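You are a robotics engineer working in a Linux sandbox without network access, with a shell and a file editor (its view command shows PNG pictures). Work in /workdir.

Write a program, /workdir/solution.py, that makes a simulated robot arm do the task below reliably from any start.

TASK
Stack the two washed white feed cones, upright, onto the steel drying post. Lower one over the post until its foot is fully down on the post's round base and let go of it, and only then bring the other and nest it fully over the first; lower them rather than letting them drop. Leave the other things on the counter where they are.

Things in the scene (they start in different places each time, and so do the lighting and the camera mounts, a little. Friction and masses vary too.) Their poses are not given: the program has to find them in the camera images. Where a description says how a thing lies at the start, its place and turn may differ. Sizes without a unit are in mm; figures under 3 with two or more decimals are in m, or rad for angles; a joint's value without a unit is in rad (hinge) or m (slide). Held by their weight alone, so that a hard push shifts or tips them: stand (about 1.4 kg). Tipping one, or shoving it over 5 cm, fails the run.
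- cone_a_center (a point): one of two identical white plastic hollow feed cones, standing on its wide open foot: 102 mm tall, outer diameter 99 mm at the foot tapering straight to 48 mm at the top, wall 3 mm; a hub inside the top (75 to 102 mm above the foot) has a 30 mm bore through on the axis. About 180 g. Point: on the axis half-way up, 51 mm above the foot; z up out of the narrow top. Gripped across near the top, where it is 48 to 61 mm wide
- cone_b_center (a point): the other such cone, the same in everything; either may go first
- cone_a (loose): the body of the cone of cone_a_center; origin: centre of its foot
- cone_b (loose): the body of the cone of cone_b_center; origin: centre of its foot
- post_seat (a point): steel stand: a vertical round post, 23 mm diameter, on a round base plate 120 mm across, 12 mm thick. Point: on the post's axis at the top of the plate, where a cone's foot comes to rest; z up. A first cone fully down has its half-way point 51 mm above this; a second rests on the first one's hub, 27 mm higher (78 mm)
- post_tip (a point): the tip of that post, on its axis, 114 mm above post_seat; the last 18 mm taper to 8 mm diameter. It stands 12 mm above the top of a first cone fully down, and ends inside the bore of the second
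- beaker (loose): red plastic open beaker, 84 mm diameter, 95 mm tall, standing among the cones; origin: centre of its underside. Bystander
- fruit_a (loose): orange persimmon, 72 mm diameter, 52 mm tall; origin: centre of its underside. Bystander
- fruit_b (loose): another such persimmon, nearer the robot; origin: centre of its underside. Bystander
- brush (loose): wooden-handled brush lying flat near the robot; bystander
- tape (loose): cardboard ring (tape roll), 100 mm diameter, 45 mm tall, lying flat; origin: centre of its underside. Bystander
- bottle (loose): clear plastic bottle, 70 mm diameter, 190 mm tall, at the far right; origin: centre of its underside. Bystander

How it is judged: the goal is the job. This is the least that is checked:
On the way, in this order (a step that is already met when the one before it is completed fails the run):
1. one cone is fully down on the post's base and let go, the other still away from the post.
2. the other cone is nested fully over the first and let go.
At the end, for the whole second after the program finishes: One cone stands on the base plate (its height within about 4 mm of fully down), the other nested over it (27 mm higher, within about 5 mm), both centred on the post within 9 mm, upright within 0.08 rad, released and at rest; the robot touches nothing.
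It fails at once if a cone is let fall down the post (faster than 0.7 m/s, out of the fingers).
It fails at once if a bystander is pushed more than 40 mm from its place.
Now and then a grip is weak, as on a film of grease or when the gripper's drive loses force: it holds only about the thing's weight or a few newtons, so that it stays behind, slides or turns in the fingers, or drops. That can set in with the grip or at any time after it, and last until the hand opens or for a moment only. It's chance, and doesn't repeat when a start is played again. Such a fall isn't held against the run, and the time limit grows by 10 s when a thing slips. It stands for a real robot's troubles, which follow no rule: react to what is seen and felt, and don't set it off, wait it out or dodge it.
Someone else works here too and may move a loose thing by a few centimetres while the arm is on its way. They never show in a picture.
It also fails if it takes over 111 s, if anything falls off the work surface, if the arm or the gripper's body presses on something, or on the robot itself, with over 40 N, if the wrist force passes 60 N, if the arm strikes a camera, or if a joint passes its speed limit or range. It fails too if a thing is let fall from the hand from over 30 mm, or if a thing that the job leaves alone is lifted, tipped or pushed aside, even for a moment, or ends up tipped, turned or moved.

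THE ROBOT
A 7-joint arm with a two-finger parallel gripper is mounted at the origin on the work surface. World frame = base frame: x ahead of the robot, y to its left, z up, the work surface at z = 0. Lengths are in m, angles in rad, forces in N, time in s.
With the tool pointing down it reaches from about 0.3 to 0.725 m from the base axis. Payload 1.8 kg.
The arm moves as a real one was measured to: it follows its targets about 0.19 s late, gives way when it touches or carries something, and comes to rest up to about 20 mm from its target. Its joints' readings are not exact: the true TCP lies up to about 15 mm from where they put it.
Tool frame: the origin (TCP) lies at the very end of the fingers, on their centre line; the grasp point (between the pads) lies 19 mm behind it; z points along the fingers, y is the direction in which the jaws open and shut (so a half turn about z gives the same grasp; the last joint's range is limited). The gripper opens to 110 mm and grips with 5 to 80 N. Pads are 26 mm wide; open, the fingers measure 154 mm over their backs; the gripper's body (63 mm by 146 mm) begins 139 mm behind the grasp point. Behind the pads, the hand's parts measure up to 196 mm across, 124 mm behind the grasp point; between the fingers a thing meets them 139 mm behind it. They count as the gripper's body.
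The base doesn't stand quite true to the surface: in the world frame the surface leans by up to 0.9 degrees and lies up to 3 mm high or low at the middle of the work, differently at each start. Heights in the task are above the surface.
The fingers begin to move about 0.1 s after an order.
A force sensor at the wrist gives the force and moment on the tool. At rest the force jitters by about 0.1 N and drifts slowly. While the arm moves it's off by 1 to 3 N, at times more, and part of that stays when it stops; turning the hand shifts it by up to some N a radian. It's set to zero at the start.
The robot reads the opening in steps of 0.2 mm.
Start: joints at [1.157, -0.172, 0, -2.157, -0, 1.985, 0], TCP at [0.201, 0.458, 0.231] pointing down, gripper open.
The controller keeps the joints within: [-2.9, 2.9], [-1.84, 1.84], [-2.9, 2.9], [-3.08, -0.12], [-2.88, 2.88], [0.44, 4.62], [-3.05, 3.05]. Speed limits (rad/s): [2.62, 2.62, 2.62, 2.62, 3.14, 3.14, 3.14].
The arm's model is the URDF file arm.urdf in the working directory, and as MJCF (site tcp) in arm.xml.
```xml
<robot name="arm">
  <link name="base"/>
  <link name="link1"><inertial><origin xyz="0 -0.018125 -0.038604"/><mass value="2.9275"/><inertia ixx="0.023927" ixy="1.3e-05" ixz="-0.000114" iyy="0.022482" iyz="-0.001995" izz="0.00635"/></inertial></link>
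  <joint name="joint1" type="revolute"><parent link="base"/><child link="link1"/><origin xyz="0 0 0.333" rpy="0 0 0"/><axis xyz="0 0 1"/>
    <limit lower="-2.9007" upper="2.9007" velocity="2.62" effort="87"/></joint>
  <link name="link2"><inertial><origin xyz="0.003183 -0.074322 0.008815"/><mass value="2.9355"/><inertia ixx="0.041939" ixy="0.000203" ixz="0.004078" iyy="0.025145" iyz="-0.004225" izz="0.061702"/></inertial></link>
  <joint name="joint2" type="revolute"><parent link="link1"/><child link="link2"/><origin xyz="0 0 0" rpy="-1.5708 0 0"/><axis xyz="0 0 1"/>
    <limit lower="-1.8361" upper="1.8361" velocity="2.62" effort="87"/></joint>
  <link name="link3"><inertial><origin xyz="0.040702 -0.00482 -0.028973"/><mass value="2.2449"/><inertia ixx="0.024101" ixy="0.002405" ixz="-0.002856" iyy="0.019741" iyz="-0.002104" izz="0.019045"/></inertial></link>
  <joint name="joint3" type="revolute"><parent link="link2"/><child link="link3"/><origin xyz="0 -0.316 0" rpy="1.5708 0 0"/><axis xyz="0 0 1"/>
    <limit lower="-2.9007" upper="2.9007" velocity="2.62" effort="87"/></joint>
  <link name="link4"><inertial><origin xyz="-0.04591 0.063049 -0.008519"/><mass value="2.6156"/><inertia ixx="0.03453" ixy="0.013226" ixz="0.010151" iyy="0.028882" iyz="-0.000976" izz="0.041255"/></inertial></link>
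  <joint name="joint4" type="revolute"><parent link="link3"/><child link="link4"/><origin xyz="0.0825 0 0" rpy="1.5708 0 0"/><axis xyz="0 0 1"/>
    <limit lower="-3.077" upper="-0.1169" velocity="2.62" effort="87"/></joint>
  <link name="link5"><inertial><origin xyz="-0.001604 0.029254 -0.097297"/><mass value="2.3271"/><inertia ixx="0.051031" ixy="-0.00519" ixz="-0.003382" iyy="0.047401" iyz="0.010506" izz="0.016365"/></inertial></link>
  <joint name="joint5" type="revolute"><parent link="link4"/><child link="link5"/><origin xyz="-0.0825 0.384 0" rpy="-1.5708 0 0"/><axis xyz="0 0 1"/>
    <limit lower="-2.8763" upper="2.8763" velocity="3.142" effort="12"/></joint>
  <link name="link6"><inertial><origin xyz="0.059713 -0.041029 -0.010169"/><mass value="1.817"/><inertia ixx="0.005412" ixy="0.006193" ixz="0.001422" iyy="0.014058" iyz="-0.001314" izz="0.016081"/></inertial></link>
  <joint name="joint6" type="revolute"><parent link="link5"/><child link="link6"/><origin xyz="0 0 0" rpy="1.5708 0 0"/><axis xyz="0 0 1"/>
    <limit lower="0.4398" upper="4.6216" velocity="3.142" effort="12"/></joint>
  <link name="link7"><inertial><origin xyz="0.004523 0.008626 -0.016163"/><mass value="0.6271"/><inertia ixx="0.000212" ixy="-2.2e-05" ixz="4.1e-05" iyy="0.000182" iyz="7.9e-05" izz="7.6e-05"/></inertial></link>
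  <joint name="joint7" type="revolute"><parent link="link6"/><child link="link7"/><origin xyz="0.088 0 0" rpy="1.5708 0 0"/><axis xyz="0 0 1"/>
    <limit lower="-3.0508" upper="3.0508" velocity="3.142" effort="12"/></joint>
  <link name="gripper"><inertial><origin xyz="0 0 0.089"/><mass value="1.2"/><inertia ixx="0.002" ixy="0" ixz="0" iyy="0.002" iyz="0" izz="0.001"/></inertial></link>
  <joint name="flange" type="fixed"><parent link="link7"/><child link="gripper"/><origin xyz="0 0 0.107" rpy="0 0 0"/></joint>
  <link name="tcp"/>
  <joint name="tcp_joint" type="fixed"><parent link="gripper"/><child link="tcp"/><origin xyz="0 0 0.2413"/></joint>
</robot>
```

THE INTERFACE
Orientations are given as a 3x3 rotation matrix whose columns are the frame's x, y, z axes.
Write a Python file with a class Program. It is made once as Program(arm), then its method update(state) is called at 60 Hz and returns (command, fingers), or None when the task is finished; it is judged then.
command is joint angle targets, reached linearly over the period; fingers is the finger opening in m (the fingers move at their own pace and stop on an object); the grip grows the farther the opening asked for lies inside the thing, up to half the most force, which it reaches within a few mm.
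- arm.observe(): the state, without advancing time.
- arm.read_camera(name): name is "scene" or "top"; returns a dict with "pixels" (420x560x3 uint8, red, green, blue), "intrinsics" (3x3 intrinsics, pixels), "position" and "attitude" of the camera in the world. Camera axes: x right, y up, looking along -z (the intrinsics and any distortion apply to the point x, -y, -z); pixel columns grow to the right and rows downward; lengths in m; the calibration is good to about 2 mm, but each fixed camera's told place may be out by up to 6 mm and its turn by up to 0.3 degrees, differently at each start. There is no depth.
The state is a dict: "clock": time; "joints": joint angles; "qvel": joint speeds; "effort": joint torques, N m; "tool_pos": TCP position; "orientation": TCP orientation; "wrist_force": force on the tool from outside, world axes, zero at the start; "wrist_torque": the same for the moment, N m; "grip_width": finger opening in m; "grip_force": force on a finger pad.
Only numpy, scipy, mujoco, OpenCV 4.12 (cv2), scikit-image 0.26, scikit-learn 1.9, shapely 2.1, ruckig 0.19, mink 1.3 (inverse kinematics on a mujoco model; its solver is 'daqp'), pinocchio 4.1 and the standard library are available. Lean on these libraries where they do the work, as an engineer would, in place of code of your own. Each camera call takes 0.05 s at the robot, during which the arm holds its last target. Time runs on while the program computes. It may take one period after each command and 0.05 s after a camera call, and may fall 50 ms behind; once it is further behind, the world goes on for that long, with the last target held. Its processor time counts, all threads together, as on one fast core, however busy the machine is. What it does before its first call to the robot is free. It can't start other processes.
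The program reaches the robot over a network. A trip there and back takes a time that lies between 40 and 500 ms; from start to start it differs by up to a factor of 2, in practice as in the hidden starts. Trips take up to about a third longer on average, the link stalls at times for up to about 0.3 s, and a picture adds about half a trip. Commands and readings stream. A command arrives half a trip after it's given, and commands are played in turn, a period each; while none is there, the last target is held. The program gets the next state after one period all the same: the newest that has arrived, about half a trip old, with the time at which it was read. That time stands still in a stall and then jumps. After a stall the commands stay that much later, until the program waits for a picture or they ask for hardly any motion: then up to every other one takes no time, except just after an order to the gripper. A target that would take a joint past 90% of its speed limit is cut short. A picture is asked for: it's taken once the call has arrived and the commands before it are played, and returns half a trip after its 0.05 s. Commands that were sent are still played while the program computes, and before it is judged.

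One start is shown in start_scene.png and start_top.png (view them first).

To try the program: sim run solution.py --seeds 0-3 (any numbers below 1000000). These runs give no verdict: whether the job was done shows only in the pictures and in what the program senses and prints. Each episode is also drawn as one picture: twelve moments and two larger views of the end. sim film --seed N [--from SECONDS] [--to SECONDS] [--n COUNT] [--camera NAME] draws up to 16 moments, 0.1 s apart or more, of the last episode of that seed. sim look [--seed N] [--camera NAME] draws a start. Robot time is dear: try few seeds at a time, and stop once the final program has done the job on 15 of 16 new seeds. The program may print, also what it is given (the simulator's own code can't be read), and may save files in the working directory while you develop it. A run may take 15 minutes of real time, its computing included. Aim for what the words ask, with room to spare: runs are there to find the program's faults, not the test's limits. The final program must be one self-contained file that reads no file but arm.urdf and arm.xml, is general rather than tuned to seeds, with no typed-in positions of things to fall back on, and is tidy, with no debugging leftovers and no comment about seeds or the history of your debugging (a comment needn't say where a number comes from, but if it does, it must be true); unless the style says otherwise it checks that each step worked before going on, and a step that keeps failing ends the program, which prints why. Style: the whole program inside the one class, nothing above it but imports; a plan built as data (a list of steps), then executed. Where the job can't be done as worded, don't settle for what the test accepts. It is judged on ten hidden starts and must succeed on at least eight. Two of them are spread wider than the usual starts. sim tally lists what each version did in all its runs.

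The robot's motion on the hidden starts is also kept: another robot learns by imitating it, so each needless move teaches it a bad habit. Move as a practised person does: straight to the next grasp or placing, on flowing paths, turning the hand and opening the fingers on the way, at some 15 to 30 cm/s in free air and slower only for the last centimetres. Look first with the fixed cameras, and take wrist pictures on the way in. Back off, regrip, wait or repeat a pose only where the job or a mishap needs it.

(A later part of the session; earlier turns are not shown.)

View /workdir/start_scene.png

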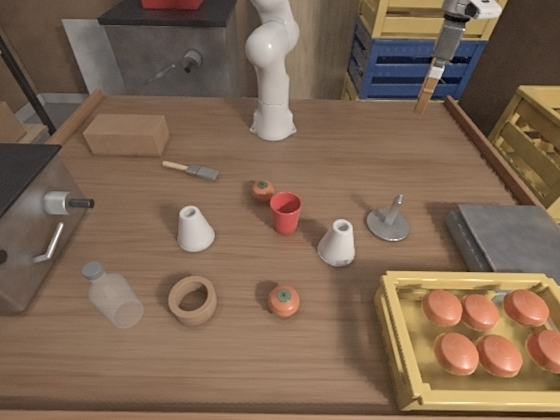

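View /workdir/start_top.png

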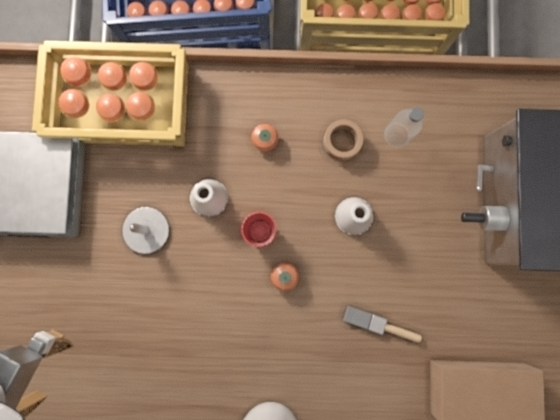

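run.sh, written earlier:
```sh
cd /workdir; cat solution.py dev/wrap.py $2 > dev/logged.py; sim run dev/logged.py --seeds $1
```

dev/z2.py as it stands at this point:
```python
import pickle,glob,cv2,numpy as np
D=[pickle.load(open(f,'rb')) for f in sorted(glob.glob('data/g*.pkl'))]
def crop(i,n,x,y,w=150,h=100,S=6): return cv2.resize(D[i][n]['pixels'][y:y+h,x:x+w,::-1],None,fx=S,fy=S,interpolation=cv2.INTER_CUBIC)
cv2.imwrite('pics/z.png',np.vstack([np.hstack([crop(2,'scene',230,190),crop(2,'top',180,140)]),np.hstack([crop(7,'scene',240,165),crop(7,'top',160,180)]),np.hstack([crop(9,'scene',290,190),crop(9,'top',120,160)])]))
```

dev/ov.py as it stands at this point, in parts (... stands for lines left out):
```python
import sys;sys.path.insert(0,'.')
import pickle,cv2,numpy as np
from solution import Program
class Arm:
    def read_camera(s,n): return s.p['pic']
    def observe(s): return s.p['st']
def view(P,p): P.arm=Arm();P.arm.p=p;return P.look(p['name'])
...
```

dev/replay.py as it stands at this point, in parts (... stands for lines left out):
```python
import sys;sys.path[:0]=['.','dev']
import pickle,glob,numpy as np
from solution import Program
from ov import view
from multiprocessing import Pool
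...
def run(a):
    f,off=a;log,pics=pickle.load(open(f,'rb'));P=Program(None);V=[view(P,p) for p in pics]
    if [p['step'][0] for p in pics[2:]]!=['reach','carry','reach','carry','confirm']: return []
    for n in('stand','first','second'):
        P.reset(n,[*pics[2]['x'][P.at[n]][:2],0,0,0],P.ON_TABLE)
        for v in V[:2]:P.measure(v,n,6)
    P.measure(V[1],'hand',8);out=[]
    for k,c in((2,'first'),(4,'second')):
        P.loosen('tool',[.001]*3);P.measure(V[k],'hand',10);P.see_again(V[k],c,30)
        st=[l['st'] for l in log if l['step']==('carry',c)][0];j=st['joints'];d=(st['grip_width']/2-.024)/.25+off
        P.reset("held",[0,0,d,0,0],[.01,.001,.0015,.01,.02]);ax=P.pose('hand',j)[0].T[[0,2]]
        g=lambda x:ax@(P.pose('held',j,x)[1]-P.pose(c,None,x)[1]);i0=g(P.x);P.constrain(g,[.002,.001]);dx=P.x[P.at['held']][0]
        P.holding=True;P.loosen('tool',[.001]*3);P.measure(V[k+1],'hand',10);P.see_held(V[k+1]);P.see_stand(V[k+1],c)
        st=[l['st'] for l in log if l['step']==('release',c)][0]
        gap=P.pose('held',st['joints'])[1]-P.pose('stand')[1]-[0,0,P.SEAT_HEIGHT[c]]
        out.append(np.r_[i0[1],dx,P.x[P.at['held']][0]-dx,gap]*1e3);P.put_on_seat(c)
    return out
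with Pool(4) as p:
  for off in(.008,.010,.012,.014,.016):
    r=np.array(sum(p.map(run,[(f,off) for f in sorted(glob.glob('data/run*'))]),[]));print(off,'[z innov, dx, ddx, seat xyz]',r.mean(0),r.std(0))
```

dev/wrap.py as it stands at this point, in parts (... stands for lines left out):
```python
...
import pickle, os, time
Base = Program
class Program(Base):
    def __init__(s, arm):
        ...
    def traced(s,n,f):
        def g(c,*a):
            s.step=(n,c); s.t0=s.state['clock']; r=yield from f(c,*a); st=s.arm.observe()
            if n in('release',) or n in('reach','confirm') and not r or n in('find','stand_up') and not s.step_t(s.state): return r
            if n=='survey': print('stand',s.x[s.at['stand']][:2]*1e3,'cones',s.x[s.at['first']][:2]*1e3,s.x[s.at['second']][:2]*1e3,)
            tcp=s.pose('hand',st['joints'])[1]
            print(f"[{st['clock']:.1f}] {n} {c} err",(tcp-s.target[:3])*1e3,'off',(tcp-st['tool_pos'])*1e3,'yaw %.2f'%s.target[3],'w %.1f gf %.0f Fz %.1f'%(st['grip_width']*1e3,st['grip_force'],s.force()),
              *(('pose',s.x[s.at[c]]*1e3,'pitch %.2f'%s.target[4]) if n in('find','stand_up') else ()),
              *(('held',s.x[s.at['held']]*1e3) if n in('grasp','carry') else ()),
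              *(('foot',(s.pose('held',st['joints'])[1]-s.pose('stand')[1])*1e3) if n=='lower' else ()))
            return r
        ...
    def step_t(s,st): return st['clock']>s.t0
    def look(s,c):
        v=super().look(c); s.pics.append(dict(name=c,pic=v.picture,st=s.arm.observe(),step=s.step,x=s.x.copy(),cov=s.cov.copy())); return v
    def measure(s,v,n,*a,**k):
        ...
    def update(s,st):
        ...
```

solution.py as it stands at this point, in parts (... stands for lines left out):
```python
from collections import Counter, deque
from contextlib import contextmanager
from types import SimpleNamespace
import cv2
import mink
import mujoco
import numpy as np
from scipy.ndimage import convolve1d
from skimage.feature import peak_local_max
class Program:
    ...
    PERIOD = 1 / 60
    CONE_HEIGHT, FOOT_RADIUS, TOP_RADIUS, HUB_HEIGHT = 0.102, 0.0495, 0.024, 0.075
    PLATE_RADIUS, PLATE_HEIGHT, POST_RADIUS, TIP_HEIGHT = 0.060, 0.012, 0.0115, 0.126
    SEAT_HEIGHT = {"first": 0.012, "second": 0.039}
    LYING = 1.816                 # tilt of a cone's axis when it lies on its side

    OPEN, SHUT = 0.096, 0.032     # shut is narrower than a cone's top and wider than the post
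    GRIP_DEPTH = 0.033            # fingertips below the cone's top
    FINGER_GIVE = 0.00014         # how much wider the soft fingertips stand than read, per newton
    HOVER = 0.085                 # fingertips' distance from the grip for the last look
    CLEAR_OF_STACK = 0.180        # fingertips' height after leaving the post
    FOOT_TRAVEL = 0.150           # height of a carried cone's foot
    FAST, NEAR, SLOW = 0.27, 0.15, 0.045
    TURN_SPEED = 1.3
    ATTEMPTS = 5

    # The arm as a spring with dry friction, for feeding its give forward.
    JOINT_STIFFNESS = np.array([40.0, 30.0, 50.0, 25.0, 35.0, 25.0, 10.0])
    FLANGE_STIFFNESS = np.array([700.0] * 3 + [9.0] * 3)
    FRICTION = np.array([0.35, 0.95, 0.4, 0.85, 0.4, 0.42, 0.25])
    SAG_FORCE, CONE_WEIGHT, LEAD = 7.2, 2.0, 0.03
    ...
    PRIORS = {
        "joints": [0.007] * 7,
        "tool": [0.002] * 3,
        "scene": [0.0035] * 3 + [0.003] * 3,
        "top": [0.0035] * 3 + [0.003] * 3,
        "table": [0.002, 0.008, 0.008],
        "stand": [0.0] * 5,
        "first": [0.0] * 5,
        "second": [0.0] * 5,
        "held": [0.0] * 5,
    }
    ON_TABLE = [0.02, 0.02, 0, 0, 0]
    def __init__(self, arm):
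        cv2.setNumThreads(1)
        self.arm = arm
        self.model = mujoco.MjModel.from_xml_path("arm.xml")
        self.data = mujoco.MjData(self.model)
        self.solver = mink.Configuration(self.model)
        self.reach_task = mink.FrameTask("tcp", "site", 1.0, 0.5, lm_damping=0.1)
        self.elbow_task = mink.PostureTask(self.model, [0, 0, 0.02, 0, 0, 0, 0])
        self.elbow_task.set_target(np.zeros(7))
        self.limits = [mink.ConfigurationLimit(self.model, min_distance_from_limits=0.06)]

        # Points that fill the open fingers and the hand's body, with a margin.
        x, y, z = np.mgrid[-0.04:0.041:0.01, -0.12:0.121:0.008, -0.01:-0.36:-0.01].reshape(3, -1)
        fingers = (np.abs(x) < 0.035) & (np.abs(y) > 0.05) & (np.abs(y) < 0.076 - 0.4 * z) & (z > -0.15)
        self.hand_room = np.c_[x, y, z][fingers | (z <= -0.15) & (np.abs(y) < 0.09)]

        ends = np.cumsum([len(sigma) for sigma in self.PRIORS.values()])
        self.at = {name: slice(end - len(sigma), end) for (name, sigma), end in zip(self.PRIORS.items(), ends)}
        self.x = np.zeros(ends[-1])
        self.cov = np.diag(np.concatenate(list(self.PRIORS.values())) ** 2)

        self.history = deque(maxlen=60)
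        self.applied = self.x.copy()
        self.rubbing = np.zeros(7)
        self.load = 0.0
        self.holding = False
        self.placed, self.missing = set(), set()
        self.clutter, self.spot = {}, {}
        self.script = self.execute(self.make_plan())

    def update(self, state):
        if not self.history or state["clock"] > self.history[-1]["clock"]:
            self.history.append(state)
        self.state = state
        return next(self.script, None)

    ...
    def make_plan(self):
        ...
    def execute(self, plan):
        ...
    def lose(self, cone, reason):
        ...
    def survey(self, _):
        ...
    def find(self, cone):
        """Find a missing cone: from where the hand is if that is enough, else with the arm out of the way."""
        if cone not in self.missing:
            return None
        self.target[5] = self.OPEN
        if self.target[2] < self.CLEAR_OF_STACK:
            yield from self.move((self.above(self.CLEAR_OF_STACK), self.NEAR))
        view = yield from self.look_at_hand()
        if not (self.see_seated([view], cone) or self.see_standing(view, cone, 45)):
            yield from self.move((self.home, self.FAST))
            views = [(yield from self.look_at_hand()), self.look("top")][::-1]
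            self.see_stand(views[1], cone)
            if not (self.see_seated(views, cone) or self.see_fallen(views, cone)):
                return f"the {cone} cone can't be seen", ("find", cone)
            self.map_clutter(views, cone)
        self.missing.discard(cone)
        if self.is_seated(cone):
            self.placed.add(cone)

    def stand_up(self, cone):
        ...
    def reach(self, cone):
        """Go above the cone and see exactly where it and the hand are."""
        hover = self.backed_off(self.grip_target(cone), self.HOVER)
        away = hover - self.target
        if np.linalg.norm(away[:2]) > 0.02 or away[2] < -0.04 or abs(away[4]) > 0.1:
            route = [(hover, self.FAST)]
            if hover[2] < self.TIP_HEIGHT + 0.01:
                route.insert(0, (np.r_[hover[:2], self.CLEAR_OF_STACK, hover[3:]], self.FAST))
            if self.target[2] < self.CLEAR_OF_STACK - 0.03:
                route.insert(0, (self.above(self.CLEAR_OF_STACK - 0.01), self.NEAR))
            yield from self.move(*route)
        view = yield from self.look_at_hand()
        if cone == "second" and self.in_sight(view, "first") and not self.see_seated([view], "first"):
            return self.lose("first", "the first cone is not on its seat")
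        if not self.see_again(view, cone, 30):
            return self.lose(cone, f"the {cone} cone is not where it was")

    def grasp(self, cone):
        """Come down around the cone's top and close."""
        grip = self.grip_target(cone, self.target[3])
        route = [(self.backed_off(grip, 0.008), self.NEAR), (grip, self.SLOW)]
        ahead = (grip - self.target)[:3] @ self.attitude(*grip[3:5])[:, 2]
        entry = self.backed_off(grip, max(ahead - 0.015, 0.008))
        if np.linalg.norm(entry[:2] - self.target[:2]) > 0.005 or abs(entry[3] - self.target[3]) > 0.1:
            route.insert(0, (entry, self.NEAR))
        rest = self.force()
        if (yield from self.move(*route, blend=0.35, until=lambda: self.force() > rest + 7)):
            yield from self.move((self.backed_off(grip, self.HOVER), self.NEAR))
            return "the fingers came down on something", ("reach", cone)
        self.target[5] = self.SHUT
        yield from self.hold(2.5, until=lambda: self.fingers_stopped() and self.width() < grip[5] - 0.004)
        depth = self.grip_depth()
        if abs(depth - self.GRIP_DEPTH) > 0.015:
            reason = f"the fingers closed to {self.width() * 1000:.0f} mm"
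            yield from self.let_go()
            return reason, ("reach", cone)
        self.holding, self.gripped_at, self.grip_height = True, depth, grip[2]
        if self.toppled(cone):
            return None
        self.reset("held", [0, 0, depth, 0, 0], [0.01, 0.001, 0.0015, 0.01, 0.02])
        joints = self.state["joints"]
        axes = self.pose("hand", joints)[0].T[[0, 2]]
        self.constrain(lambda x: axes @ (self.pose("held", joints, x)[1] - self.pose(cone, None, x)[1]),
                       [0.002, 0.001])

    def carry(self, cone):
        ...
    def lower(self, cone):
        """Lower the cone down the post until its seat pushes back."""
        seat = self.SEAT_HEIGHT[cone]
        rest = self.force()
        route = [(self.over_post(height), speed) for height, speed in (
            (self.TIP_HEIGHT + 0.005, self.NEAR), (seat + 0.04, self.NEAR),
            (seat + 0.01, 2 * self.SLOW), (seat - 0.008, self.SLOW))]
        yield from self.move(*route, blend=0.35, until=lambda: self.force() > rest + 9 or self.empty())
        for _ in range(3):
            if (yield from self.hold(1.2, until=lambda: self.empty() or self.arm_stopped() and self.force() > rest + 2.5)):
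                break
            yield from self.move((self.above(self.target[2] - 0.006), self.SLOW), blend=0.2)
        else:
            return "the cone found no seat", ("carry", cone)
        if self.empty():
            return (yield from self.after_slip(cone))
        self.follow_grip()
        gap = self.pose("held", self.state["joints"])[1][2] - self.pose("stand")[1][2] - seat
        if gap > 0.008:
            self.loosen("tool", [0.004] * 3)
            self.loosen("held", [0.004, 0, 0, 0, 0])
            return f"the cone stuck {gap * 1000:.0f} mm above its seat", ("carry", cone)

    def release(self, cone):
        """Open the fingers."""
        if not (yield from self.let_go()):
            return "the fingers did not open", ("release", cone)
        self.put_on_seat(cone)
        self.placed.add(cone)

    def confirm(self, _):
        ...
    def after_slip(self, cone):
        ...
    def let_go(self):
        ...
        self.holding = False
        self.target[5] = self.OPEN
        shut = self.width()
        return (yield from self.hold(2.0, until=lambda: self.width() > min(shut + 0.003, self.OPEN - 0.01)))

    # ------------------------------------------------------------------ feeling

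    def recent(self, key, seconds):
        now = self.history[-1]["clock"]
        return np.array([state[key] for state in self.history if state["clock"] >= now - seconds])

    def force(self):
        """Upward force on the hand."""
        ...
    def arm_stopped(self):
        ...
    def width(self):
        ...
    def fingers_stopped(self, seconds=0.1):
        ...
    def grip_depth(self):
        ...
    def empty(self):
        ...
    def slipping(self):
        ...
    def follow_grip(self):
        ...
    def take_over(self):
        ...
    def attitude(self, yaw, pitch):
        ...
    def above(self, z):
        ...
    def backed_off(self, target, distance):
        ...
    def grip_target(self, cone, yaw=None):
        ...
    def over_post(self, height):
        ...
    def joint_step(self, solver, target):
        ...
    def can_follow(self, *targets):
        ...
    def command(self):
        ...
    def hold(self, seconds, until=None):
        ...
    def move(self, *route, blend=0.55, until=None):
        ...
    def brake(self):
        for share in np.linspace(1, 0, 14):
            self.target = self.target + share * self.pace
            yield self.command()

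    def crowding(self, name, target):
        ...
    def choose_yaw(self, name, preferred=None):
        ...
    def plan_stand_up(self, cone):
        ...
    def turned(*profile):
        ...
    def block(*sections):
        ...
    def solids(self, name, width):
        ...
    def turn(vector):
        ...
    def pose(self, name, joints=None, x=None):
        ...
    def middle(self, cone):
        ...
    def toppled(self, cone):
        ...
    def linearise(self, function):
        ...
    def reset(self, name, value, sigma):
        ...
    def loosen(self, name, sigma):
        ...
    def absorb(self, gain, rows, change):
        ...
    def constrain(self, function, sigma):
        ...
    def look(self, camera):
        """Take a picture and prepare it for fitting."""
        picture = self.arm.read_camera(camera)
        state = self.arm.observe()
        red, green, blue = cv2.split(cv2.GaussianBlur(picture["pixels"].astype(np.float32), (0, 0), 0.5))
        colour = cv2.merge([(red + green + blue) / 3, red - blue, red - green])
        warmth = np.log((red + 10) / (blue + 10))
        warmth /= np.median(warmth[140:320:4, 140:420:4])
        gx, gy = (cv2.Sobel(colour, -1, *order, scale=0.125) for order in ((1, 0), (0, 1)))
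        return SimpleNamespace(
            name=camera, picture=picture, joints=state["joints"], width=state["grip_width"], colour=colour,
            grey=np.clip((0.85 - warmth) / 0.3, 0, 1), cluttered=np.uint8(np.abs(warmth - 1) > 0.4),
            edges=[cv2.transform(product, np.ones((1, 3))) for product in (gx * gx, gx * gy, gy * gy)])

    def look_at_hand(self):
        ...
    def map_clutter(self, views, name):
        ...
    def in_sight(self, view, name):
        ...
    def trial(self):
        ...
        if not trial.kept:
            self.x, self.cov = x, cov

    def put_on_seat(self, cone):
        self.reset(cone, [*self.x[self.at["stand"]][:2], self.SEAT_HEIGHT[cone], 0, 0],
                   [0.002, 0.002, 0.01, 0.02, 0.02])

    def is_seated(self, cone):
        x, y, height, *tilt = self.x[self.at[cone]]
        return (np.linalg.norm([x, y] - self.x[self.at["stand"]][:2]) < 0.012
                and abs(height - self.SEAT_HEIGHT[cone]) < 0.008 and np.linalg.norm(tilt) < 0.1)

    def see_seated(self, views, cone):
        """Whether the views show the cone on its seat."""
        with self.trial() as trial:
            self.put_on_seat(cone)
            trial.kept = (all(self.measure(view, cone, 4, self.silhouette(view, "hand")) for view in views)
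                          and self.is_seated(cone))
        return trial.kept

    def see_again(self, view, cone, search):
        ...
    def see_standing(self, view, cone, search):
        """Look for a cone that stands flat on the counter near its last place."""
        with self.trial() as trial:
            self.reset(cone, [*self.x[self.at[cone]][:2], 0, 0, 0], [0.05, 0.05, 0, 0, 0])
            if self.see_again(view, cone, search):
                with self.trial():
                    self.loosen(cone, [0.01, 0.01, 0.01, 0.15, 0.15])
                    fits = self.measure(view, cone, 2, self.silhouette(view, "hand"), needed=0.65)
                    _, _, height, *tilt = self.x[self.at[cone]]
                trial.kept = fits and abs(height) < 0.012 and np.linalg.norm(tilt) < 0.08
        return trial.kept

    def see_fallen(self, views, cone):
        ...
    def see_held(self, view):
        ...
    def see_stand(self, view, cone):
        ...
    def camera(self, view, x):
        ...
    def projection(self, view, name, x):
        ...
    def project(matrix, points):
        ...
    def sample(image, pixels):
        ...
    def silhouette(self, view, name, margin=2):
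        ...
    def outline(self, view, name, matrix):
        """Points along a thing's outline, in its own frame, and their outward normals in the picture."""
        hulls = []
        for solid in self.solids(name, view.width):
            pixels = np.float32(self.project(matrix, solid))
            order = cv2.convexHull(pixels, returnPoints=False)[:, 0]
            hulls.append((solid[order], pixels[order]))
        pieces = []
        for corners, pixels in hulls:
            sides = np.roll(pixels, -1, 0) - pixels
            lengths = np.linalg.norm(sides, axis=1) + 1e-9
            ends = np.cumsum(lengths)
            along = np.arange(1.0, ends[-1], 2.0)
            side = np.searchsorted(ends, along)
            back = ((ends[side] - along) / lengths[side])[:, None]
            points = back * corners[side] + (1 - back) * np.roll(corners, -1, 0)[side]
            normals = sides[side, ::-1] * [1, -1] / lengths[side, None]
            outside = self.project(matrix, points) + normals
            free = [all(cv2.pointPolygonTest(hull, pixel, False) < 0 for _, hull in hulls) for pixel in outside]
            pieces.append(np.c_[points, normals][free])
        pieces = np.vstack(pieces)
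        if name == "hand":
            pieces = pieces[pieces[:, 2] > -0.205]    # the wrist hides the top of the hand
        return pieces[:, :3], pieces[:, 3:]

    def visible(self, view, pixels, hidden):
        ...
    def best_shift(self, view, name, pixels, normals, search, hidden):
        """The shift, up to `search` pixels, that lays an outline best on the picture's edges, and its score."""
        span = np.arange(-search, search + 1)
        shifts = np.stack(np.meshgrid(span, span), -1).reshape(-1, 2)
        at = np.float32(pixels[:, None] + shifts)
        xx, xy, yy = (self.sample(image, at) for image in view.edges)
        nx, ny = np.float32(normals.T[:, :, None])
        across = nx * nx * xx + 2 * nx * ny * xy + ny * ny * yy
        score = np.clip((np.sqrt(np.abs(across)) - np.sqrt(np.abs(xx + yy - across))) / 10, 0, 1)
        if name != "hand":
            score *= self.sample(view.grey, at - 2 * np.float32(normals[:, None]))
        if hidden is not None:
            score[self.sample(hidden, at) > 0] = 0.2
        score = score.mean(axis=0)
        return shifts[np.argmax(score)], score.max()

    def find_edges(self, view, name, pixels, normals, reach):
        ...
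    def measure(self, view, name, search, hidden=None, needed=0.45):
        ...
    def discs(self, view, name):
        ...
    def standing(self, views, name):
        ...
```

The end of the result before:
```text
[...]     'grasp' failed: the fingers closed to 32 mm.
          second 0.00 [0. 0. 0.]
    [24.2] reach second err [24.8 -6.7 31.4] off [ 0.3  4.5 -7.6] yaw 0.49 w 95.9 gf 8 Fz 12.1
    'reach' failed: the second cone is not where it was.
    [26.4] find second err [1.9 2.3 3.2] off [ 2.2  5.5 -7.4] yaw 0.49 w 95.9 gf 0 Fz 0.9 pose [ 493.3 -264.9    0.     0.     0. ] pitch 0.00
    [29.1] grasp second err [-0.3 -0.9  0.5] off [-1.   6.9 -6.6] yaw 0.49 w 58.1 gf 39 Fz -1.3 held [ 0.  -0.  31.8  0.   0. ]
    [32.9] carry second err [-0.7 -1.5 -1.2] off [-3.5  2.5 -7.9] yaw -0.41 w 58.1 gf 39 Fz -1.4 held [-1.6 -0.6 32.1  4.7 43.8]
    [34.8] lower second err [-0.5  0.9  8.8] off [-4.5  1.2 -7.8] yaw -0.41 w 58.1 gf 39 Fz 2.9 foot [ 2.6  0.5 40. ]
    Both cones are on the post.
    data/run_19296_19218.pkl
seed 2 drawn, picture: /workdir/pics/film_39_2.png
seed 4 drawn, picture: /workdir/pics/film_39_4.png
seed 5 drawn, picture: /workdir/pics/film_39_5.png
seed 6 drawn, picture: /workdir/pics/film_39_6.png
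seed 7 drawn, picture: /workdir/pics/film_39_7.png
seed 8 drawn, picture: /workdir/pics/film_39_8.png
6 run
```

```bash
cd /workdir; python - <<'E'
import sys;sys.path[:0]=['.','dev']
import pickle,cv2,numpy as np
from solution import Program
from ov import view
log,pics=pickle.load(open('data/run_19317_17864.pkl','rb'));T=[];S=5;W=96
for p in pics[4:16]:
    P=Program(None);v=view(P,p);P.x=p['after'];c=P.project(P.projection(v,'stand',P.x),np.array([0,0,.08]))-W/2
    im=cv2.warpAffine(p['pic']['pixels'][:,:,::-1],np.array([[S,0,-c[0]*S],[0,S,-c[1]*S]],float),(W*S,W*S),flags=cv2.INTER_CUBIC)
    cv2.putText(im,'%s %.1f'%(p['step'],p['st']['clock']),(5,20),0,.6,(0,255,255),2);T.append(im)
cv2.imwrite('pics/z.png',np.vstack([np.hstack(T[i:i+4]) for i in range(0,12,4)]))
E
```

View /workdir/pics/z.png

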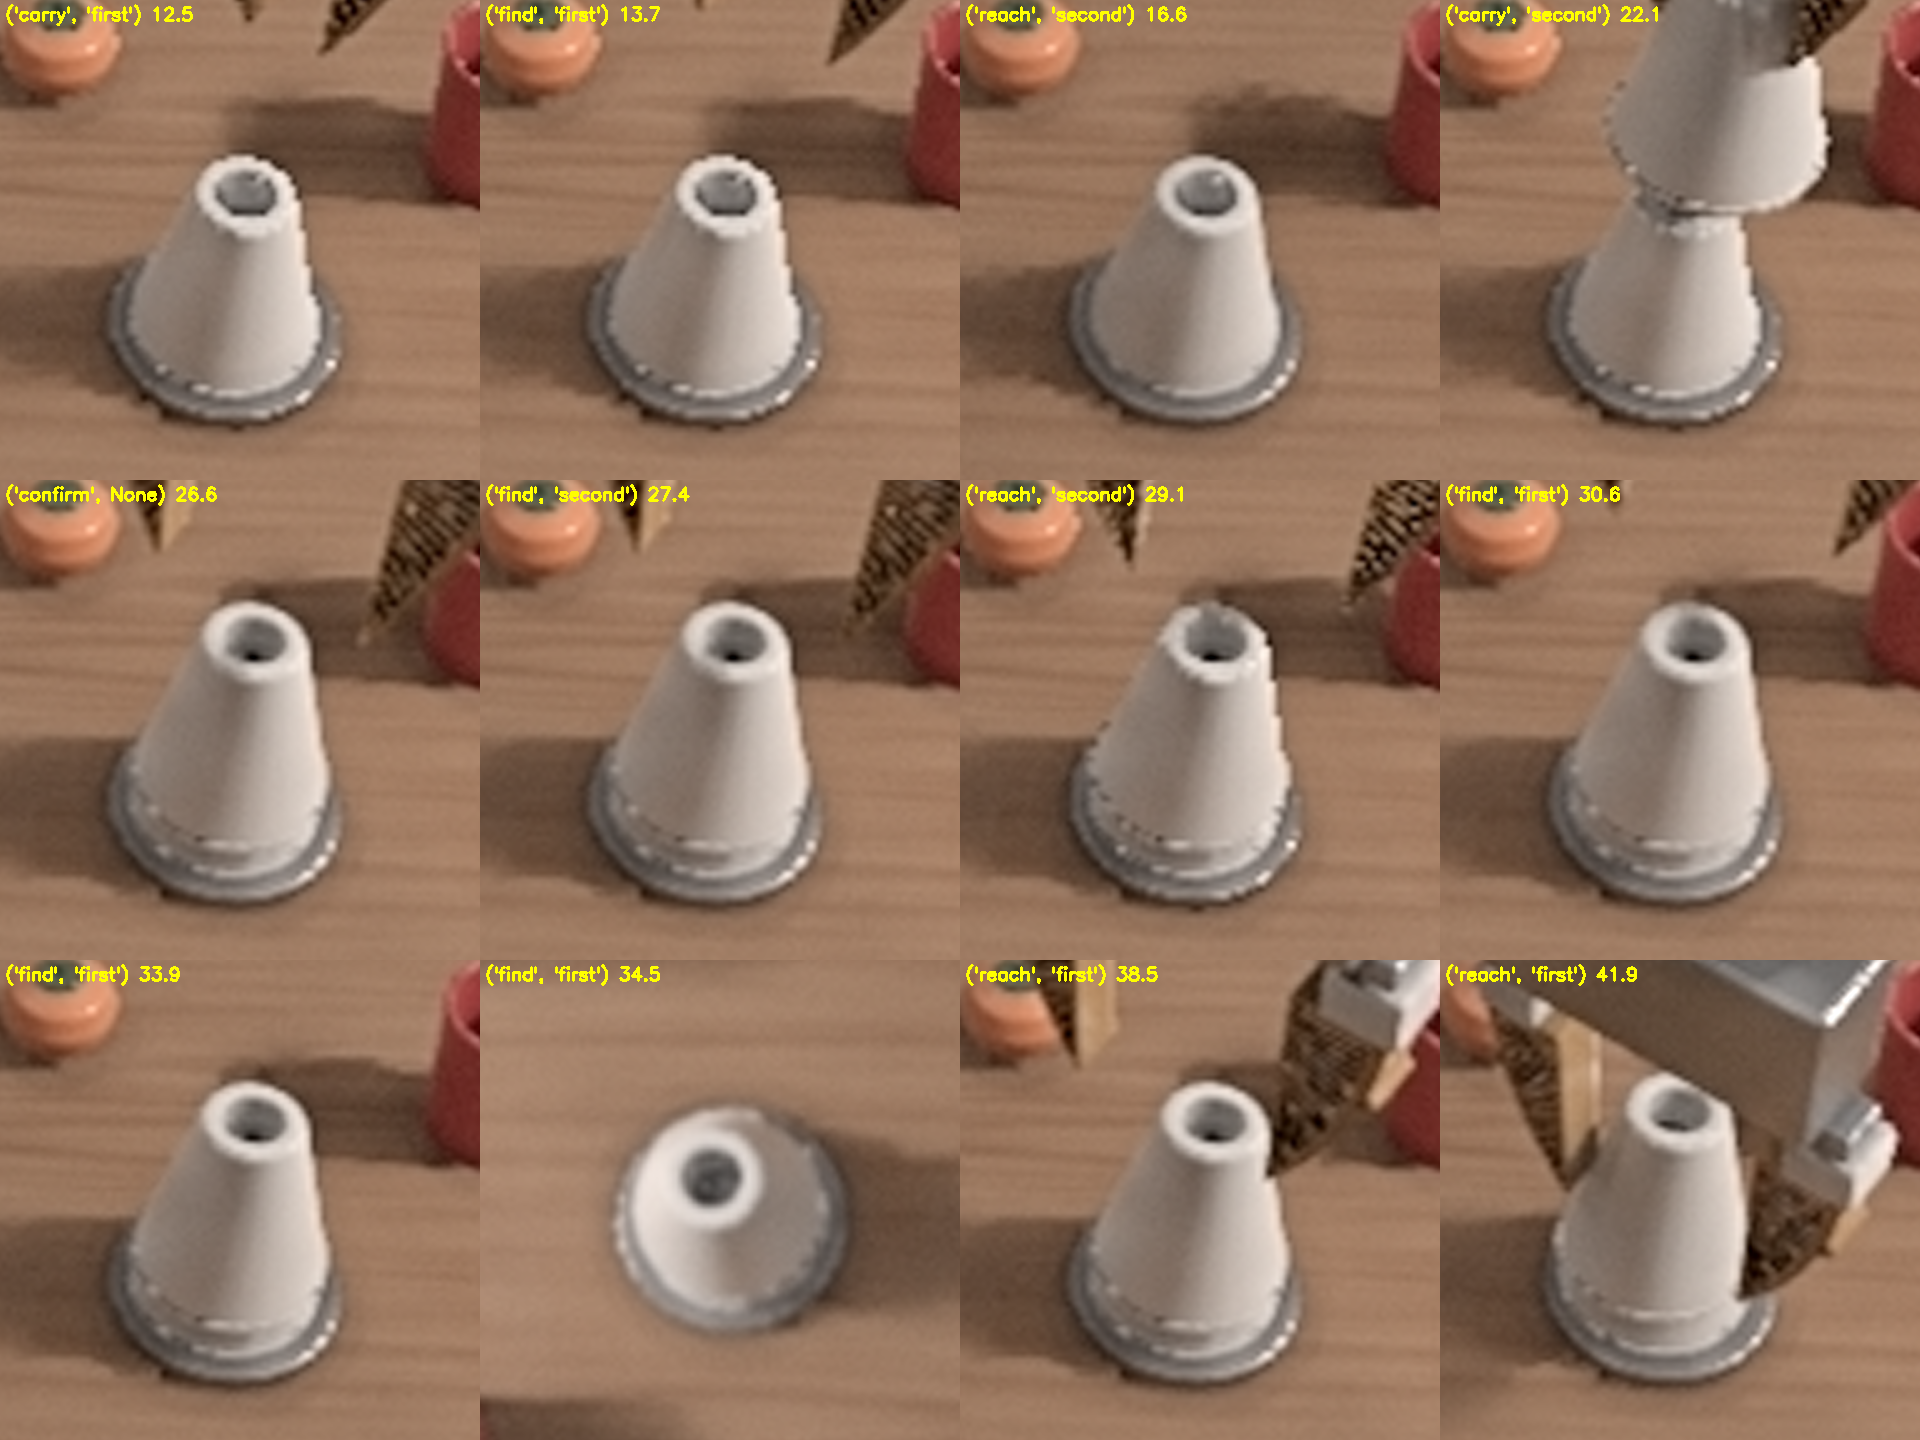

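```bash
cd /workdir; python - <<'E'
s=open('solution.py').read()
def rep(a,b):
    global s
    assert s.count(a)==1,a
    s=s.replace(a,b)
rep('''        if not self.history or state["clock"] > self.history[-1]["clock"]:
            self.history.append(state)
        self.state = state
        return next(self.script, None)
''','''        self.note(state)
        return next(self.script, None)
''')
rep('''    def recent(self''','''    def note(self, state):
        if not self.history or state["clock"] > self.history[-1]["clock"]:
            self.history.append(state)
            self.state = state

    def recent(self''')
rep('''        state = self.arm.observe()
''','''        self.note(self.arm.observe())
''')
rep('joints=state["joints"], width=state["grip_width"]','joints=self.state["joints"], width=self.width()')
rep('''    # the wrist hides the top of the hand
''','''    # the wrist hides the top of the hand
        elif name in self.SEAT_HEIGHT and self.off_post(name) < 0.02:
            pieces = pieces[pieces[:, 2] > 0.01]      # on the post, a foot hardly shows against what is under it
''')
a=s.index("    def is_seated"); b=s.index("    def see_seated")
s=s[:a]+'''    def off_post(self, cone):
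        return np.linalg.norm(self.x[self.at[cone]][:2] - self.x[self.at["stand"]][:2])

    def is_seated(self, cone):
        _, _, height, *tilt = self.x[self.at[cone]]
        return self.off_post(cone) < 0.012 and abs(height - self.SEAT_HEIGHT[cone]) < 0.011 and np.hypot(*tilt) < 0.1

'''+s[b:]
rep("trial.kept = fits and abs(height) < 0.012 and np.linalg.norm(tilt) < 0.08","trial.kept = (fits and abs(height) < 0.012 and np.hypot(*tilt) < 0.08\n                              and self.off_post(cone) > self.PLATE_RADIUS + self.FOOT_RADIUS - 0.005)")
rep('''        if cone == "second" and self.in_sight(view, "first") and not self.see_seated([view], "first"):
''','''        if (cone == "second" and self.off_post(cone) > 0.1 and self.in_sight(view, "first")
                and not self.see_seated([view], "first")):
''')
a=s.index("        hover = self.backed_off(self.grip_target(cone), self.HOVER)"); b=s.index("        view = yield from self.look_at_hand()\n        if (cone ==")
s=s[:a]+'''        grip = self.grip_target(cone)
        hover = self.backed_off(grip, self.HOVER)
        if np.linalg.norm((grip - self.target)[:3]) < 0.025:
            route = [(self.backed_off(self.target, self.GRIP_DEPTH + 0.02), self.NEAR)]
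        else:
            route = [(hover, self.FAST)]
            if hover[2] < self.TIP_HEIGHT + 0.01:
                route.insert(0, (np.r_[hover[:2], self.CLEAR_OF_STACK, hover[3:]], self.FAST))
            if self.target[2] < self.CLEAR_OF_STACK - 0.03 and np.linalg.norm((hover - self.target)[:2]) > 0.025:
                route.insert(0, (self.above(self.CLEAR_OF_STACK - 0.01), self.NEAR))
        yield from self.move(*route)
'''+s[b:]
rep('''            yield from self.move((self.backed_off(grip, self.HOVER), self.NEAR))
            return "the fingers came''','''            return "the fingers came''')
a=s.index("        route = [(self.over_post(height), speed)"); b=s.index("    def release(")
s=s[:a]+'''        route = [(self.over_post(height), speed) for height, speed in (
            (self.TIP_HEIGHT + 0.005, self.NEAR), (seat + 0.04, self.NEAR), (seat + 0.01, 2 * self.SLOW),
            (seat - 0.005, self.SLOW), (seat - 0.03, self.CREEP))]

        def borne():
            return self.force() > rest + (3 if self.arm_stopped() else 9)

        if not (yield from self.move(*route, blend=0.35, until=lambda: borne() or self.empty())):
            return "the cone found no seat", ("carry", cone)
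        yield from self.hold(1.0, until=lambda: self.arm_stopped() or self.empty())
        if self.empty():
            return (yield from self.after_slip(cone))
        self.follow_grip()
        joints = self.state["joints"]

        def gap(x):
            return self.pose("held", joints, x)[1][2:] - self.pose("stand", None, x)[1][2] - seat

        if gap(self.x)[0] > 0.008:
            self.loosen("tool", [0.004] * 3)
            self.loosen("held", [0.004, 0, 0, 0, 0])
            return f"the cone stuck {gap(self.x)[0] * 1000:.0f} mm above its seat", ("carry", cone)
        self.constrain(gap, [0.0015])

'''+s[b:]
rep("FAST, NEAR, SLOW = 0.27, 0.15, 0.045","FAST, NEAR, SLOW, CREEP = 0.27, 0.15, 0.045, 0.012")
rep('''        for share in np.linspace(1, 0, 14):
''','''        ticks = int(np.linalg.norm(self.pace[:3]) / (1.2 * self.PERIOD ** 2))
        for share in np.linspace(1, 0, ticks + 1):
''')
rep("        self.load = 0.0\n","        self.pace = np.zeros(6)\n        self.load = 0.0\n")
open('solution.py','w').write(s)
E
sed -i 's/def view(P,p): /def view(P,p): P.history.clear();/' dev/ov.py
cat > dev/seatcheck.py <<'E'
import sys;sys.path[:0]=['.','dev']
import pickle,glob,numpy as np
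from solution import Program
from ov import view
np.set_printoptions(precision=0,suppress=True,linewidth=200)
for f in sorted(glob.glob('data/run*'))[int(sys.argv[1]):]:
    log,pics=pickle.load(open(f,'rb'));P=Program(None);seen=set();out=[]
    for p in pics:
        if p['step'] in(('reach','second'),('confirm',None)) and p['step'] not in seen:
            seen.add(p['step']);v=view(P,p);c,o=('second','first') if p['step'][1] is None else ('first','second')
            def rs(): P.x=p['x'].copy();P.cov=p['cov'].copy();P.measure(v,'hand',10)
            rs();wrong=P.see_seated([v],o);rs();ok=P.see_seated([v],c);rs();P.put_on_seat(c);ins=P.in_sight(v,c);su=P.measure(v,c,4,P.silhouette(v,'hand'))
            out.append(f"{c} ok={ok} wrong={wrong} sight={ins} {su:.2f} {(P.x[P.at[c]]-P.x[P.at['stand']])*1e3}")
    print(' | '.join(out))
E
OMP_NUM_THREADS=1 python dev/seatcheck.py 2
```

```text
first ok=True wrong=False sight=True 0.84 [ 1.  1. 11. -2. -2.] | second ok=True wrong=False sight=True 0.89 [ 1.  2. 37.  0. -7.]
first ok=True wrong=False sight=True 0.92 [-0. -1. 11.  5. -4.] | second ok=True wrong=False sight=True 0.93 [-1. -3. 38. -1.  1.]
first ok=True wrong=False sight=True 0.73 [ 1. -0.  5. -1. 10.] | second ok=True wrong=False sight=True 0.91 [-1. -2. 41. -5.  4.]

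first ok=True wrong=False sight=True 0.87 [ 1.  2. 13. 12. -7.] | second ok=True wrong=False sight=True 0.89 [ 0.  0. 37.  6. -6.]
first ok=True wrong=False sight=True 0.80 [-1. -1. 12.  4. -4.] | second ok=True wrong=True sight=True 0.86 [ -0.   0.  41.   3. -10.]
first ok=True wrong=False sight=True 0.91 [ 1.  2. 14. -5. -1.] | second ok=True wrong=False sight=True 0.95 [  1.   2.  39.  -5. -10.]
first ok=True wrong=False sight=True 0.79 [ 1.  2. 13. -4.  8.] | second ok=True wrong=False sight=True 0.80 [ 1.  2. 41. -3.  1.]
first ok=True wrong=False sight=True 0.92 [ 1.  1. 14. -3.  3.] | second ok=True wrong=True sight=True 0.96 [ 0.  1. 42. -8.  0.]
first ok=True wrong=False sight=True 0.85 [-0.  0. 14.  2. -3.] | second ok=True wrong=False sight=True 0.77 [ 0.  1. 42. -1. -4.]
first ok=True wrong=False sight=True 0.96 [ -0.   0.  10. -10. -11.] | second ok=True wrong=True sight=True 0.98 [ 0.  0. 38. -8. -7.]
first ok=True wrong=False sight=True 0.93 [ 0.  2. 14. -8. -1.] | second ok=True wrong=False sight=True 0.92 [ 0.  2. 42. -8. -1.]
first ok=True wrong=False sight=True 0.96 [  0.   0.  11. -14.  -7.] | second ok=True wrong=False sight=True 0.95 [-0.  0. 38. -6. -6.]
first ok=True wrong=False sight=True 0.84 [ 0.  1. 13. -5.  1.] | second ok=True wrong=False sight=True 0.77 [ 0.  1. 40. -2. -1.]
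first ok=True wrong=False sight=True 0.95 [-1. -1. 12. -1. -2.] | second ok=True wrong=False sight=True 0.91 [ 1.  1. 41. -5.  3.]
first ok=True wrong=False sight=True 0.85 [-0.  1. 14.  5. -9.] | second ok=True wrong=False sight=True 0.84 [ 0.  2. 40.  2. -8.]
first ok=True wrong=False sight=True 0.88 [ 1.  1. 11. -1.  3.] | second ok=True wrong=False sight=True 0.89 [  1.   2.  33.   1. -10.]
first ok=True wrong=False sight=True 0.82 [ 1.  1. 10. -2.  0.] | second ok=True wrong=True sight=True 0.82 [ 0.  1. 40. -2. -2.]
first ok=True wrong=False sight=True 0.92 [ 0.  1. 14. -4.  1.] | second ok=True wrong=True sight=True 0.93 [-0. -0. 40. -7.  1.]
first ok=True wrong=False sight=True 0.88 [-1. -1. 13. -1. -7.] | second ok=True wrong=False sight=True 0.96 [-0. -1. 38. -2. -1.]
```

```bash
cd /workdir; python - <<'E'
s=open('solution.py').read()
a="""        score = score.mean(axis=0)
"""
assert a in s
s=s.replace(a,"""        score = score.mean(axis=0) - 1e-4 * np.sum(shifts ** 2, axis=1)
""")
open('solution.py','w').write(s)
r=open('dev/replay.py').read()
r=r.replace("f,off=a;","f,(start,lo,js)=a;Program.PRIORS['joints']=[js]*7;").replace("P.measure(V[1],'hand',8);","start and P.measure(V[1],'hand',8);").replace("[.001]*3","[lo]*3").replace("d=(st['grip_width']/2-.024)/.25+off","d=((st['grip_width']+.00014*st['grip_force'])/2-.024)/.25")
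r=r.replace("P.put_on_seat(c)","P.constrain(lambda x:P.pose('held',st['joints'],x)[1][2:]-P.pose('stand',None,x)[1][2]-P.SEAT_HEIGHT[c],[.0015]);P.put_on_seat(c)")
r=r.replace("(.008,.010,.012,.014,.016)","[(1,.001,.007),(0,.001,.007),(1,.0003,.007),(0,.0003,.007),(0,.002,.007),(0,.0005,.004),(1,.0005,.004),(0,.0005,.01)]").replace("r.std(0))","r.std(0),abs(r).max(0),len(r))")
open('dev/replay.py','w').write(r)
E
OMP_NUM_THREADS=1 python dev/replay.py
```

```text
(1, 0.001, 0.007) [z innov, dx, ddx, seat xyz] [ 2.1  2.3 -0.9  1.3  1.   0.7] [1.4 2.4 2.  2.3 2.6 5.2] [ 4.8  7.6  4.   7.9  6.7 25.2] 26
(0, 0.001, 0.007) [z innov, dx, ddx, seat xyz] [ 1.9  2.  -0.9  1.4  0.9  0.7] [1.6 2.7 2.1 2.6 2.6 5.1] [ 4.8  7.3  4.8  9.3  6.5 25. ] 26
(1, 0.0003, 0.007) [z innov, dx, ddx, seat xyz] [ 2.   2.4 -1.1  1.1  1.   0.8] [1.4 2.5 2.4 2.3 2.5 5.1] [ 5.4  8.1  5.1  7.5  6.2 25.2] 26
(0, 0.0003, 0.007) [z innov, dx, ddx, seat xyz] [ 1.8  2.  -1.1  1.4  0.8  0.9] [1.5 2.7 2.4 2.5 2.6 5. ] [ 4.6  7.7  4.8  9.3  6.4 24.7] 26
(0, 0.002, 0.007) [z innov, dx, ddx, seat xyz] [ 1.8  1.8 -0.7  1.2  1.1  0.6] [1.7 2.7 2.  2.7 2.7 5.3] [ 4.8  6.9  4.7  9.7  6.8 25. ] 26
(0, 0.0005, 0.004) [z innov, dx, ddx, seat xyz] [ 1.7  1.3 -0.8  1.5  1.2  1. ] [1.6 2.8 2.9 2.5 2.5 5. ] [ 4.7  7.5  5.5  9.2  6.4 24.9] 26
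(1, 0.0005, 0.004) [z innov, dx, ddx, seat xyz] [ 2.   2.2 -1.1  1.3  1.2  1.1] [1.4 2.4 2.6 2.5 2.5 5.1] [ 5.4  7.1  5.3  8.9  6.6 25.3] 26
(0, 0.0005, 0.01) [z innov, dx, ddx, seat xyz] [ 1.8  2.2 -1.   1.5  0.8  0.8] [1.5 2.7 2.2 2.7 2.6 5. ] [ 4.8  7.9  4.6  9.4  6.3 24.7] 26
```

```bash
cd /workdir; sed -i 's/st=s.arm.observe()$/st=s.state/' dev/wrap.py; bash dev/run.sh 2,8 dev/inject.py | cut -c1-170; bash dev/run.sh 100-103 | cut -c1-170
```

```text
seed 2: ran (28.97 s, 0.18 s of it while the program computed)
  peaks (forces smoothed over 0.04 s; joint_speed as a share of its limit): {'wrist_N': 6.99, 'joint_speed': 0.47}; upsets: ['cone_a was moved 19 mm at 16.5 s']
  printed:
    stand [577.6 128.3] cones [619.7  -7.7] [ 541.5 -270. ]
    [1.1] survey None err [-7.5 -4.5 -7.4] off [-7.5 -4.5 -7.4] yaw 1.16 w 110.4 gf 0 Fz 0.0
    [6.7] grasp first err [-0.1 -1.6  0.5] off [-8.1  6.3 -8.5] yaw 0.08 w 57.4 gf 39 Fz -1.7 held [-0.6  0.  30.9  0.  -0.2]
    [7.4] carry first err [ 1.4 -1.5  2.9] off [-8.   6.3 -8.5] yaw 0.08 w 59.8 gf 0 Fz 1.6 held [-0.6  0.  30.9  0.  -0.2]
    'carry' failed: the first cone stayed behind.
    [10.9] grasp first err [-0.1 -1.3  0.7] off [-7.5  6.8 -6.3] yaw 0.08 w 56.2 gf 39 Fz -1.6 held [-0.5  0.  30.   0.  -0.2]
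    inject ('drop', 'first', 0.07)
    [13.6] carry first err [1.7 4.8 3.1] off [-7.1  6.  -6.8] yaw -0.52 w 32.1 gf 0 Fz -0.1 held [-0.5  0.  30.1  0.  -0.1]
    'carry' failed: the first cone slipped out of the fingers.
    [14.4] find first err [1.8 5.4 3. ] off [-6.9  6.5 -6.8] yaw -0.52 w 95.7 gf 0 Fz 0.0 pose [574.3 128.3  14.4  -2.5   0.7] pitch 0.00
    [19.3] grasp second err [0.6 0.9 0.8] off [-2.1 10.6 -7.1] yaw 0.53 w 55.9 gf 39 Fz -1.8 held [-2.1 -0.  29.6  0.  -0.6]
    [22.8] carry second err [-4.3  4.9 -1.1] off [-8.1  8.7 -7. ] yaw -0.52 w 55.9 gf 39 Fz -1.7 held [-4.4  0.2 30.2 21.8 15.8]
    [24.8] lower second err [-0.9  1.9 11.3] off [-8.9  7.6 -7. ] yaw -0.52 w 55.9 gf 39 Fz 2.5 foot [ 0.6  2.1 38. ]
    Both cones are on the post.
    data/run_19655_23356.pkl
seed 8: ran (34.51 s, 0.19 s of it while the program computed)
  peaks (forces smoothed over 0.04 s; joint_speed as a share of its limit): {'wrist_N': 20.64, 'joint_speed': 0.33}; upsets: ['cone_a was moved 16 mm at 3.7 s']
  printed:
    stand [536.  250.3] cones [583.2 113.7] [ 497.4 -274.5]
    [0.9] survey None err [-2.8 -5.3 -7.7] off [-2.8 -5.3 -7.7] yaw 1.16 w 110.4 gf 0 Fz -0.1
    inject moved
    [6.9] grasp first err [ 3.1 -0.5  1.6] off [ -8.5   2.2 -10.9] yaw -0.34 w 37.1 gf 17 Fz 0.3 held [0. 0. 0. 0. 0.]
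    'grasp' failed: the fingers closed to 34 mm.
    [10.2] grasp first err [-0.7  1.5  1.4] off [-7.8  3.6 -8.6] yaw -0.49 w 57.1 gf 39 Fz -1.0 held [ 0.9 -0.  30.3  0.   0.3]
    [12.6] carry first err [-0.9  6.   2.3] off [-5.6  5.3 -8. ] yaw -0.41 w 57.1 gf 39 Fz -1.5 held [-1.6  0.1 30.7  1.  20.3]
    [14.7] lower first err [-1.1  2.3 13.1] off [-7.1  3.6 -7.9] yaw -0.41 w 57.1 gf 39 Fz 2.7 foot [-0.1  2.8 12.8]
    inject moved
    [21.7] grasp second err [ 17.7 -15.6  30.1] off [-1.5  6.7 -7.2] yaw 0.49 w 39.0 gf 9 Fz 15.6 held [-2.2  0.1 30.7  1.3 20. ]
    'grasp' failed: the fingers closed to 32 mm.
    [25.0] grasp second err [-1.3 -0.9 -0.7] off [-1.4  7.1 -7.2] yaw 0.49 w 58.6 gf 39 Fz -1.4 held [ 0.9 -0.  32.9  0.   0.3]
    [28.8] carry second err [-2.  -0.2 -0.7] off [-6.   5.  -7.2] yaw -0.41 w 58.6 gf 39 Fz -1.8 held [-1.1 -0.7 33.3 -2.7 15.6]
    [30.6] lower second err [-0.1  0.6 12.6] off [-7.1  3.7 -7.4] yaw -0.41 w 58.6 gf 39 Fz 2.5 foot [ 0.5  0.4 39.8]
    Both cones are on the post.
    data/run_19680_23355.pkl
seed 2 drawn, picture: /workdir/pics/film_41_2.png
seed 8 drawn, picture: /workdir/pics/film_41_8.png
2 run
seed 100: ran (28.39 s, 0.19 s of it while the program computed)
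  peaks (forces smoothed over 0.04 s; joint_speed as a share of its limit): {'wrist_N': 6.83, 'joint_speed': 0.33}
  printed:
    stand [404.5 300. ] cones [623.2 119.3] [ 560.1 -232.4]
    [1.1] survey None err [-5.3 -6.4 -7.7] off [-5.3 -6.4 -7.7] yaw 1.16 w 110.4 gf 0 Fz 0.1
    [6.6] grasp first err [ 0.  -1.3  0. ] off [-8.4  1.5 -7.8] yaw -0.21 w 58.1 gf 39 Fz -0.9 held [-0.9 -0.  31.9  0.  -0.3]
    [9.7] carry first err [-1.2  4.8  2.4] off [-7.   0.2 -6.5] yaw -0.40 w 58.1 gf 39 Fz -1.2 held [-2.5 -0.9 32.5 -4.2 16.8]
    [11.8] lower first err [-1.   2.4 13.7] off [-7.7 -2.  -6.3] yaw -0.40 w 58.1 gf 39 Fz 2.6 foot [-0.3  2.8 12.7]
    [18.3] grasp second err [ 0.4  0.2 -0.1] off [-5.3  5.5 -6.1] yaw 0.48 w 58.3 gf 39 Fz -1.4 held [-1.6 -0.  32.3  0.  -0.4]
    [22.3] carry second err [-3.6  0.8 -1.2] off [-7.2 -0.8 -5.2] yaw -0.40 w 58.3 gf 39 Fz -2.0 held [-2.7 -0.1 32.5  6.4 16.4]
    [24.2] lower second err [-1.9  2.5 13.6] off [-7.7 -2.5 -5.2] yaw -0.40 w 58.3 gf 39 Fz 4.0 foot [-1.2  3.7 40. ]
    Both cones are on the post.
    data/run_19812_25121.pkl
seed 101: ran (28.17 s, 0.23 s of it while the program computed)
  peaks (forces smoothed over 0.04 s; joint_speed as a share of its limit): {'wrist_N': 8.86, 'joint_speed': 0.33}
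  printed:
    stand [ 361.  -306.1] cones [ 628.6 -108.6] [548.9 190.7]
    [0.9] survey None err [-3.3 -4.8 -4.6] off [-3.3 -4.8 -4.6] yaw 1.16 w 110.4 gf 0 Fz 0.1
    [6.9] grasp first err [0.6 2.1 0.2] off [-5.7  9.3 -7.1] yaw 0.37 w 57.8 gf 39 Fz -1.4 held [-1.7  0.  31.5  0.  -0.5]
    [10.1] carry first err [ 2.  -1.3  2.1] off [ 0.8  9.4 -5.4] yaw 0.48 w 57.8 gf 39 Fz -1.6 held [ -2.8  -0.3  31.4 -25.8   8.4]
    [12.2] lower first err [-0.3 -0.4 11.1] off [-0.7 10.2 -5. ] yaw 0.48 w 57.8 gf 39 Fz 5.1 foot [ 0.7 -1.1 11.6]
    [18.4] grasp second err [ 0.2 -0.6  0.9] off [-7.   5.4 -4.8] yaw -0.28 w 55.7 gf 39 Fz -1.3 held [-0.8  0.  29.1  0.  -0.2]
    [22.3] carry second err [-0.9  2.6  0.3] off [ 1.1 10.6 -4.4] yaw 0.48 w 55.7 gf 39 Fz -1.5 held [-3.4 -0.2 29.8 -7.  31.5]
    [24.3] lower second err [ 0.1 -1.  10.6] off [ 0.1 11.1 -4.1] yaw 0.48 w 55.7 gf 39 Fz 2.2 foot [ 2.2  0.8 38.1]
    Both cones are on the post.
    data/run_19803_25123.pkl
seed 102: ran (28.67 s, 0.2 s of it while the program computed)
  peaks (forces smoothed over 0.04 s; joint_speed as a share of its limit): {'wrist_N': 5.87, 'joint_speed': 0.36}; upsets: ['cone_a was moved 26 mm at 16.0 s']
  printed:
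    stand [369.4 256.4] cones [679.5 -64.7] [ 425.5 -367.6]
    [0.8] survey None err [ 0.2 -6.  -3.6] off [ 0.2 -6.  -3.6] yaw 1.16 w 110.4 gf 0 Fz -0.1
    [6.6] grasp first err [0.6 4.  0. ] off [-6.1  8.1 -7. ] yaw 0.18 w 58.1 gf 39 Fz -0.7 held [-1.9  0.  31.9  0.  -0.5]
    [10.1] carry first err [-2.   3.6  1.9] off [-9.   1.6 -6. ] yaw -0.35 w 58.1 gf 39 Fz -1.7 held [-3.1 -0.4 32.4 -3.8 12.2]
    [12.2] lower first err [-1.6  2.2 11.6] off [-9.3 -0.7 -5.6] yaw -0.35 w 58.1 gf 39 Fz 3.5 foot [-1.2  1.9 12. ]
    [18.8] grasp second err [1.3 1.7 0.4] off [-4.1  8.9 -5.1] yaw 0.54 w 57.6 gf 39 Fz -1.2 held [-2.8 -0.  31.2  0.  -0.8]
    [22.9] carry second err [-1.8  0.2 -0.5] off [-11.1   0.6  -6.6] yaw -0.35 w 57.6 gf 39 Fz -1.4 held [-5.9  0.  31.9 11.2 -1.1]
    [24.8] lower second err [-0.6  2.4 11.4] off [-11.4  -1.4  -6.1] yaw -0.35 w 57.6 gf 39 Fz 4.1 foot [-0.6  3.1 39. ]
    Both cones are on the post.
    data/run_19785_25125.pkl
seed 103: ran (24.55 s, 0.13 s of it while the program computed)
  peaks (forces smoothed over 0.04 s; joint_speed as a share of its limit): {'wrist_N': 4.29, 'joint_speed': 0.29}; upsets: ['cone_a was moved 18 mm at 10.4 s']
  printed:
    stand [586.4 -44.5] cones [ 442.6 -191.5] [561.  182.4]
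    [0.8] survey None err [-6.1 -3.7 -5.4] off [-6.1 -3.7 -5.4] yaw 1.16 w 110.4 gf 0 Fz 0.1
    [6.5] grasp first err [1.3 2.  0.6] off [-3.2 10.8 -4.2] yaw 0.36 w 57.8 gf 39 Fz -1.5 held [-2.4  0.  31.3  0.  -0.7]
    [9.1] carry first err [-0.5 -0.9 -3.2] off [-5.4  8.1 -7.9] yaw 0.16 w 57.8 gf 39 Fz -1.5 held [-1.3 -2.  31.1 10.3 37.4]
    [11.2] lower first err [ 0.3  1.3 10.2] off [-6.8  8.1 -7.3] yaw 0.16 w 57.8 gf 39 Fz 2.4 foot [ 2.8  2.9 10.8]
    [16.3] grasp second err [-0.5 -0.4 -0.5] off [-10.3   5.5  -6.5] yaw -0.03 w 59.0 gf 39 Fz -1.9 held [ 1.2 -0.  33.2  0.   0.3]
    [18.9] carry second err [-0.6 -1.7 -1. ] off [-5.5  7.5 -7.1] yaw 0.16 w 59.0 gf 39 Fz -2.1 held [ 1.1 -1.6 33.3 -0.5  4.2]
    [20.8] lower second err [ 0.1 -0.4 10.3] off [-6.7  7.4 -6.8] yaw 0.16 w 59.0 gf 39 Fz 2.1 foot [-0.2  0.1 38.2]
    Both cones are on the post.
    data/run_19767_25128.pkl
seed 100 drawn, picture: /workdir/pics/film_45_100.png
seed 101 drawn, picture: /workdir/pics/film_45_101.png
seed 102 drawn, picture: /workdir/pics/film_45_102.png
seed 103 drawn, picture: /workdir/pics/film_45_103.png
4 run
```

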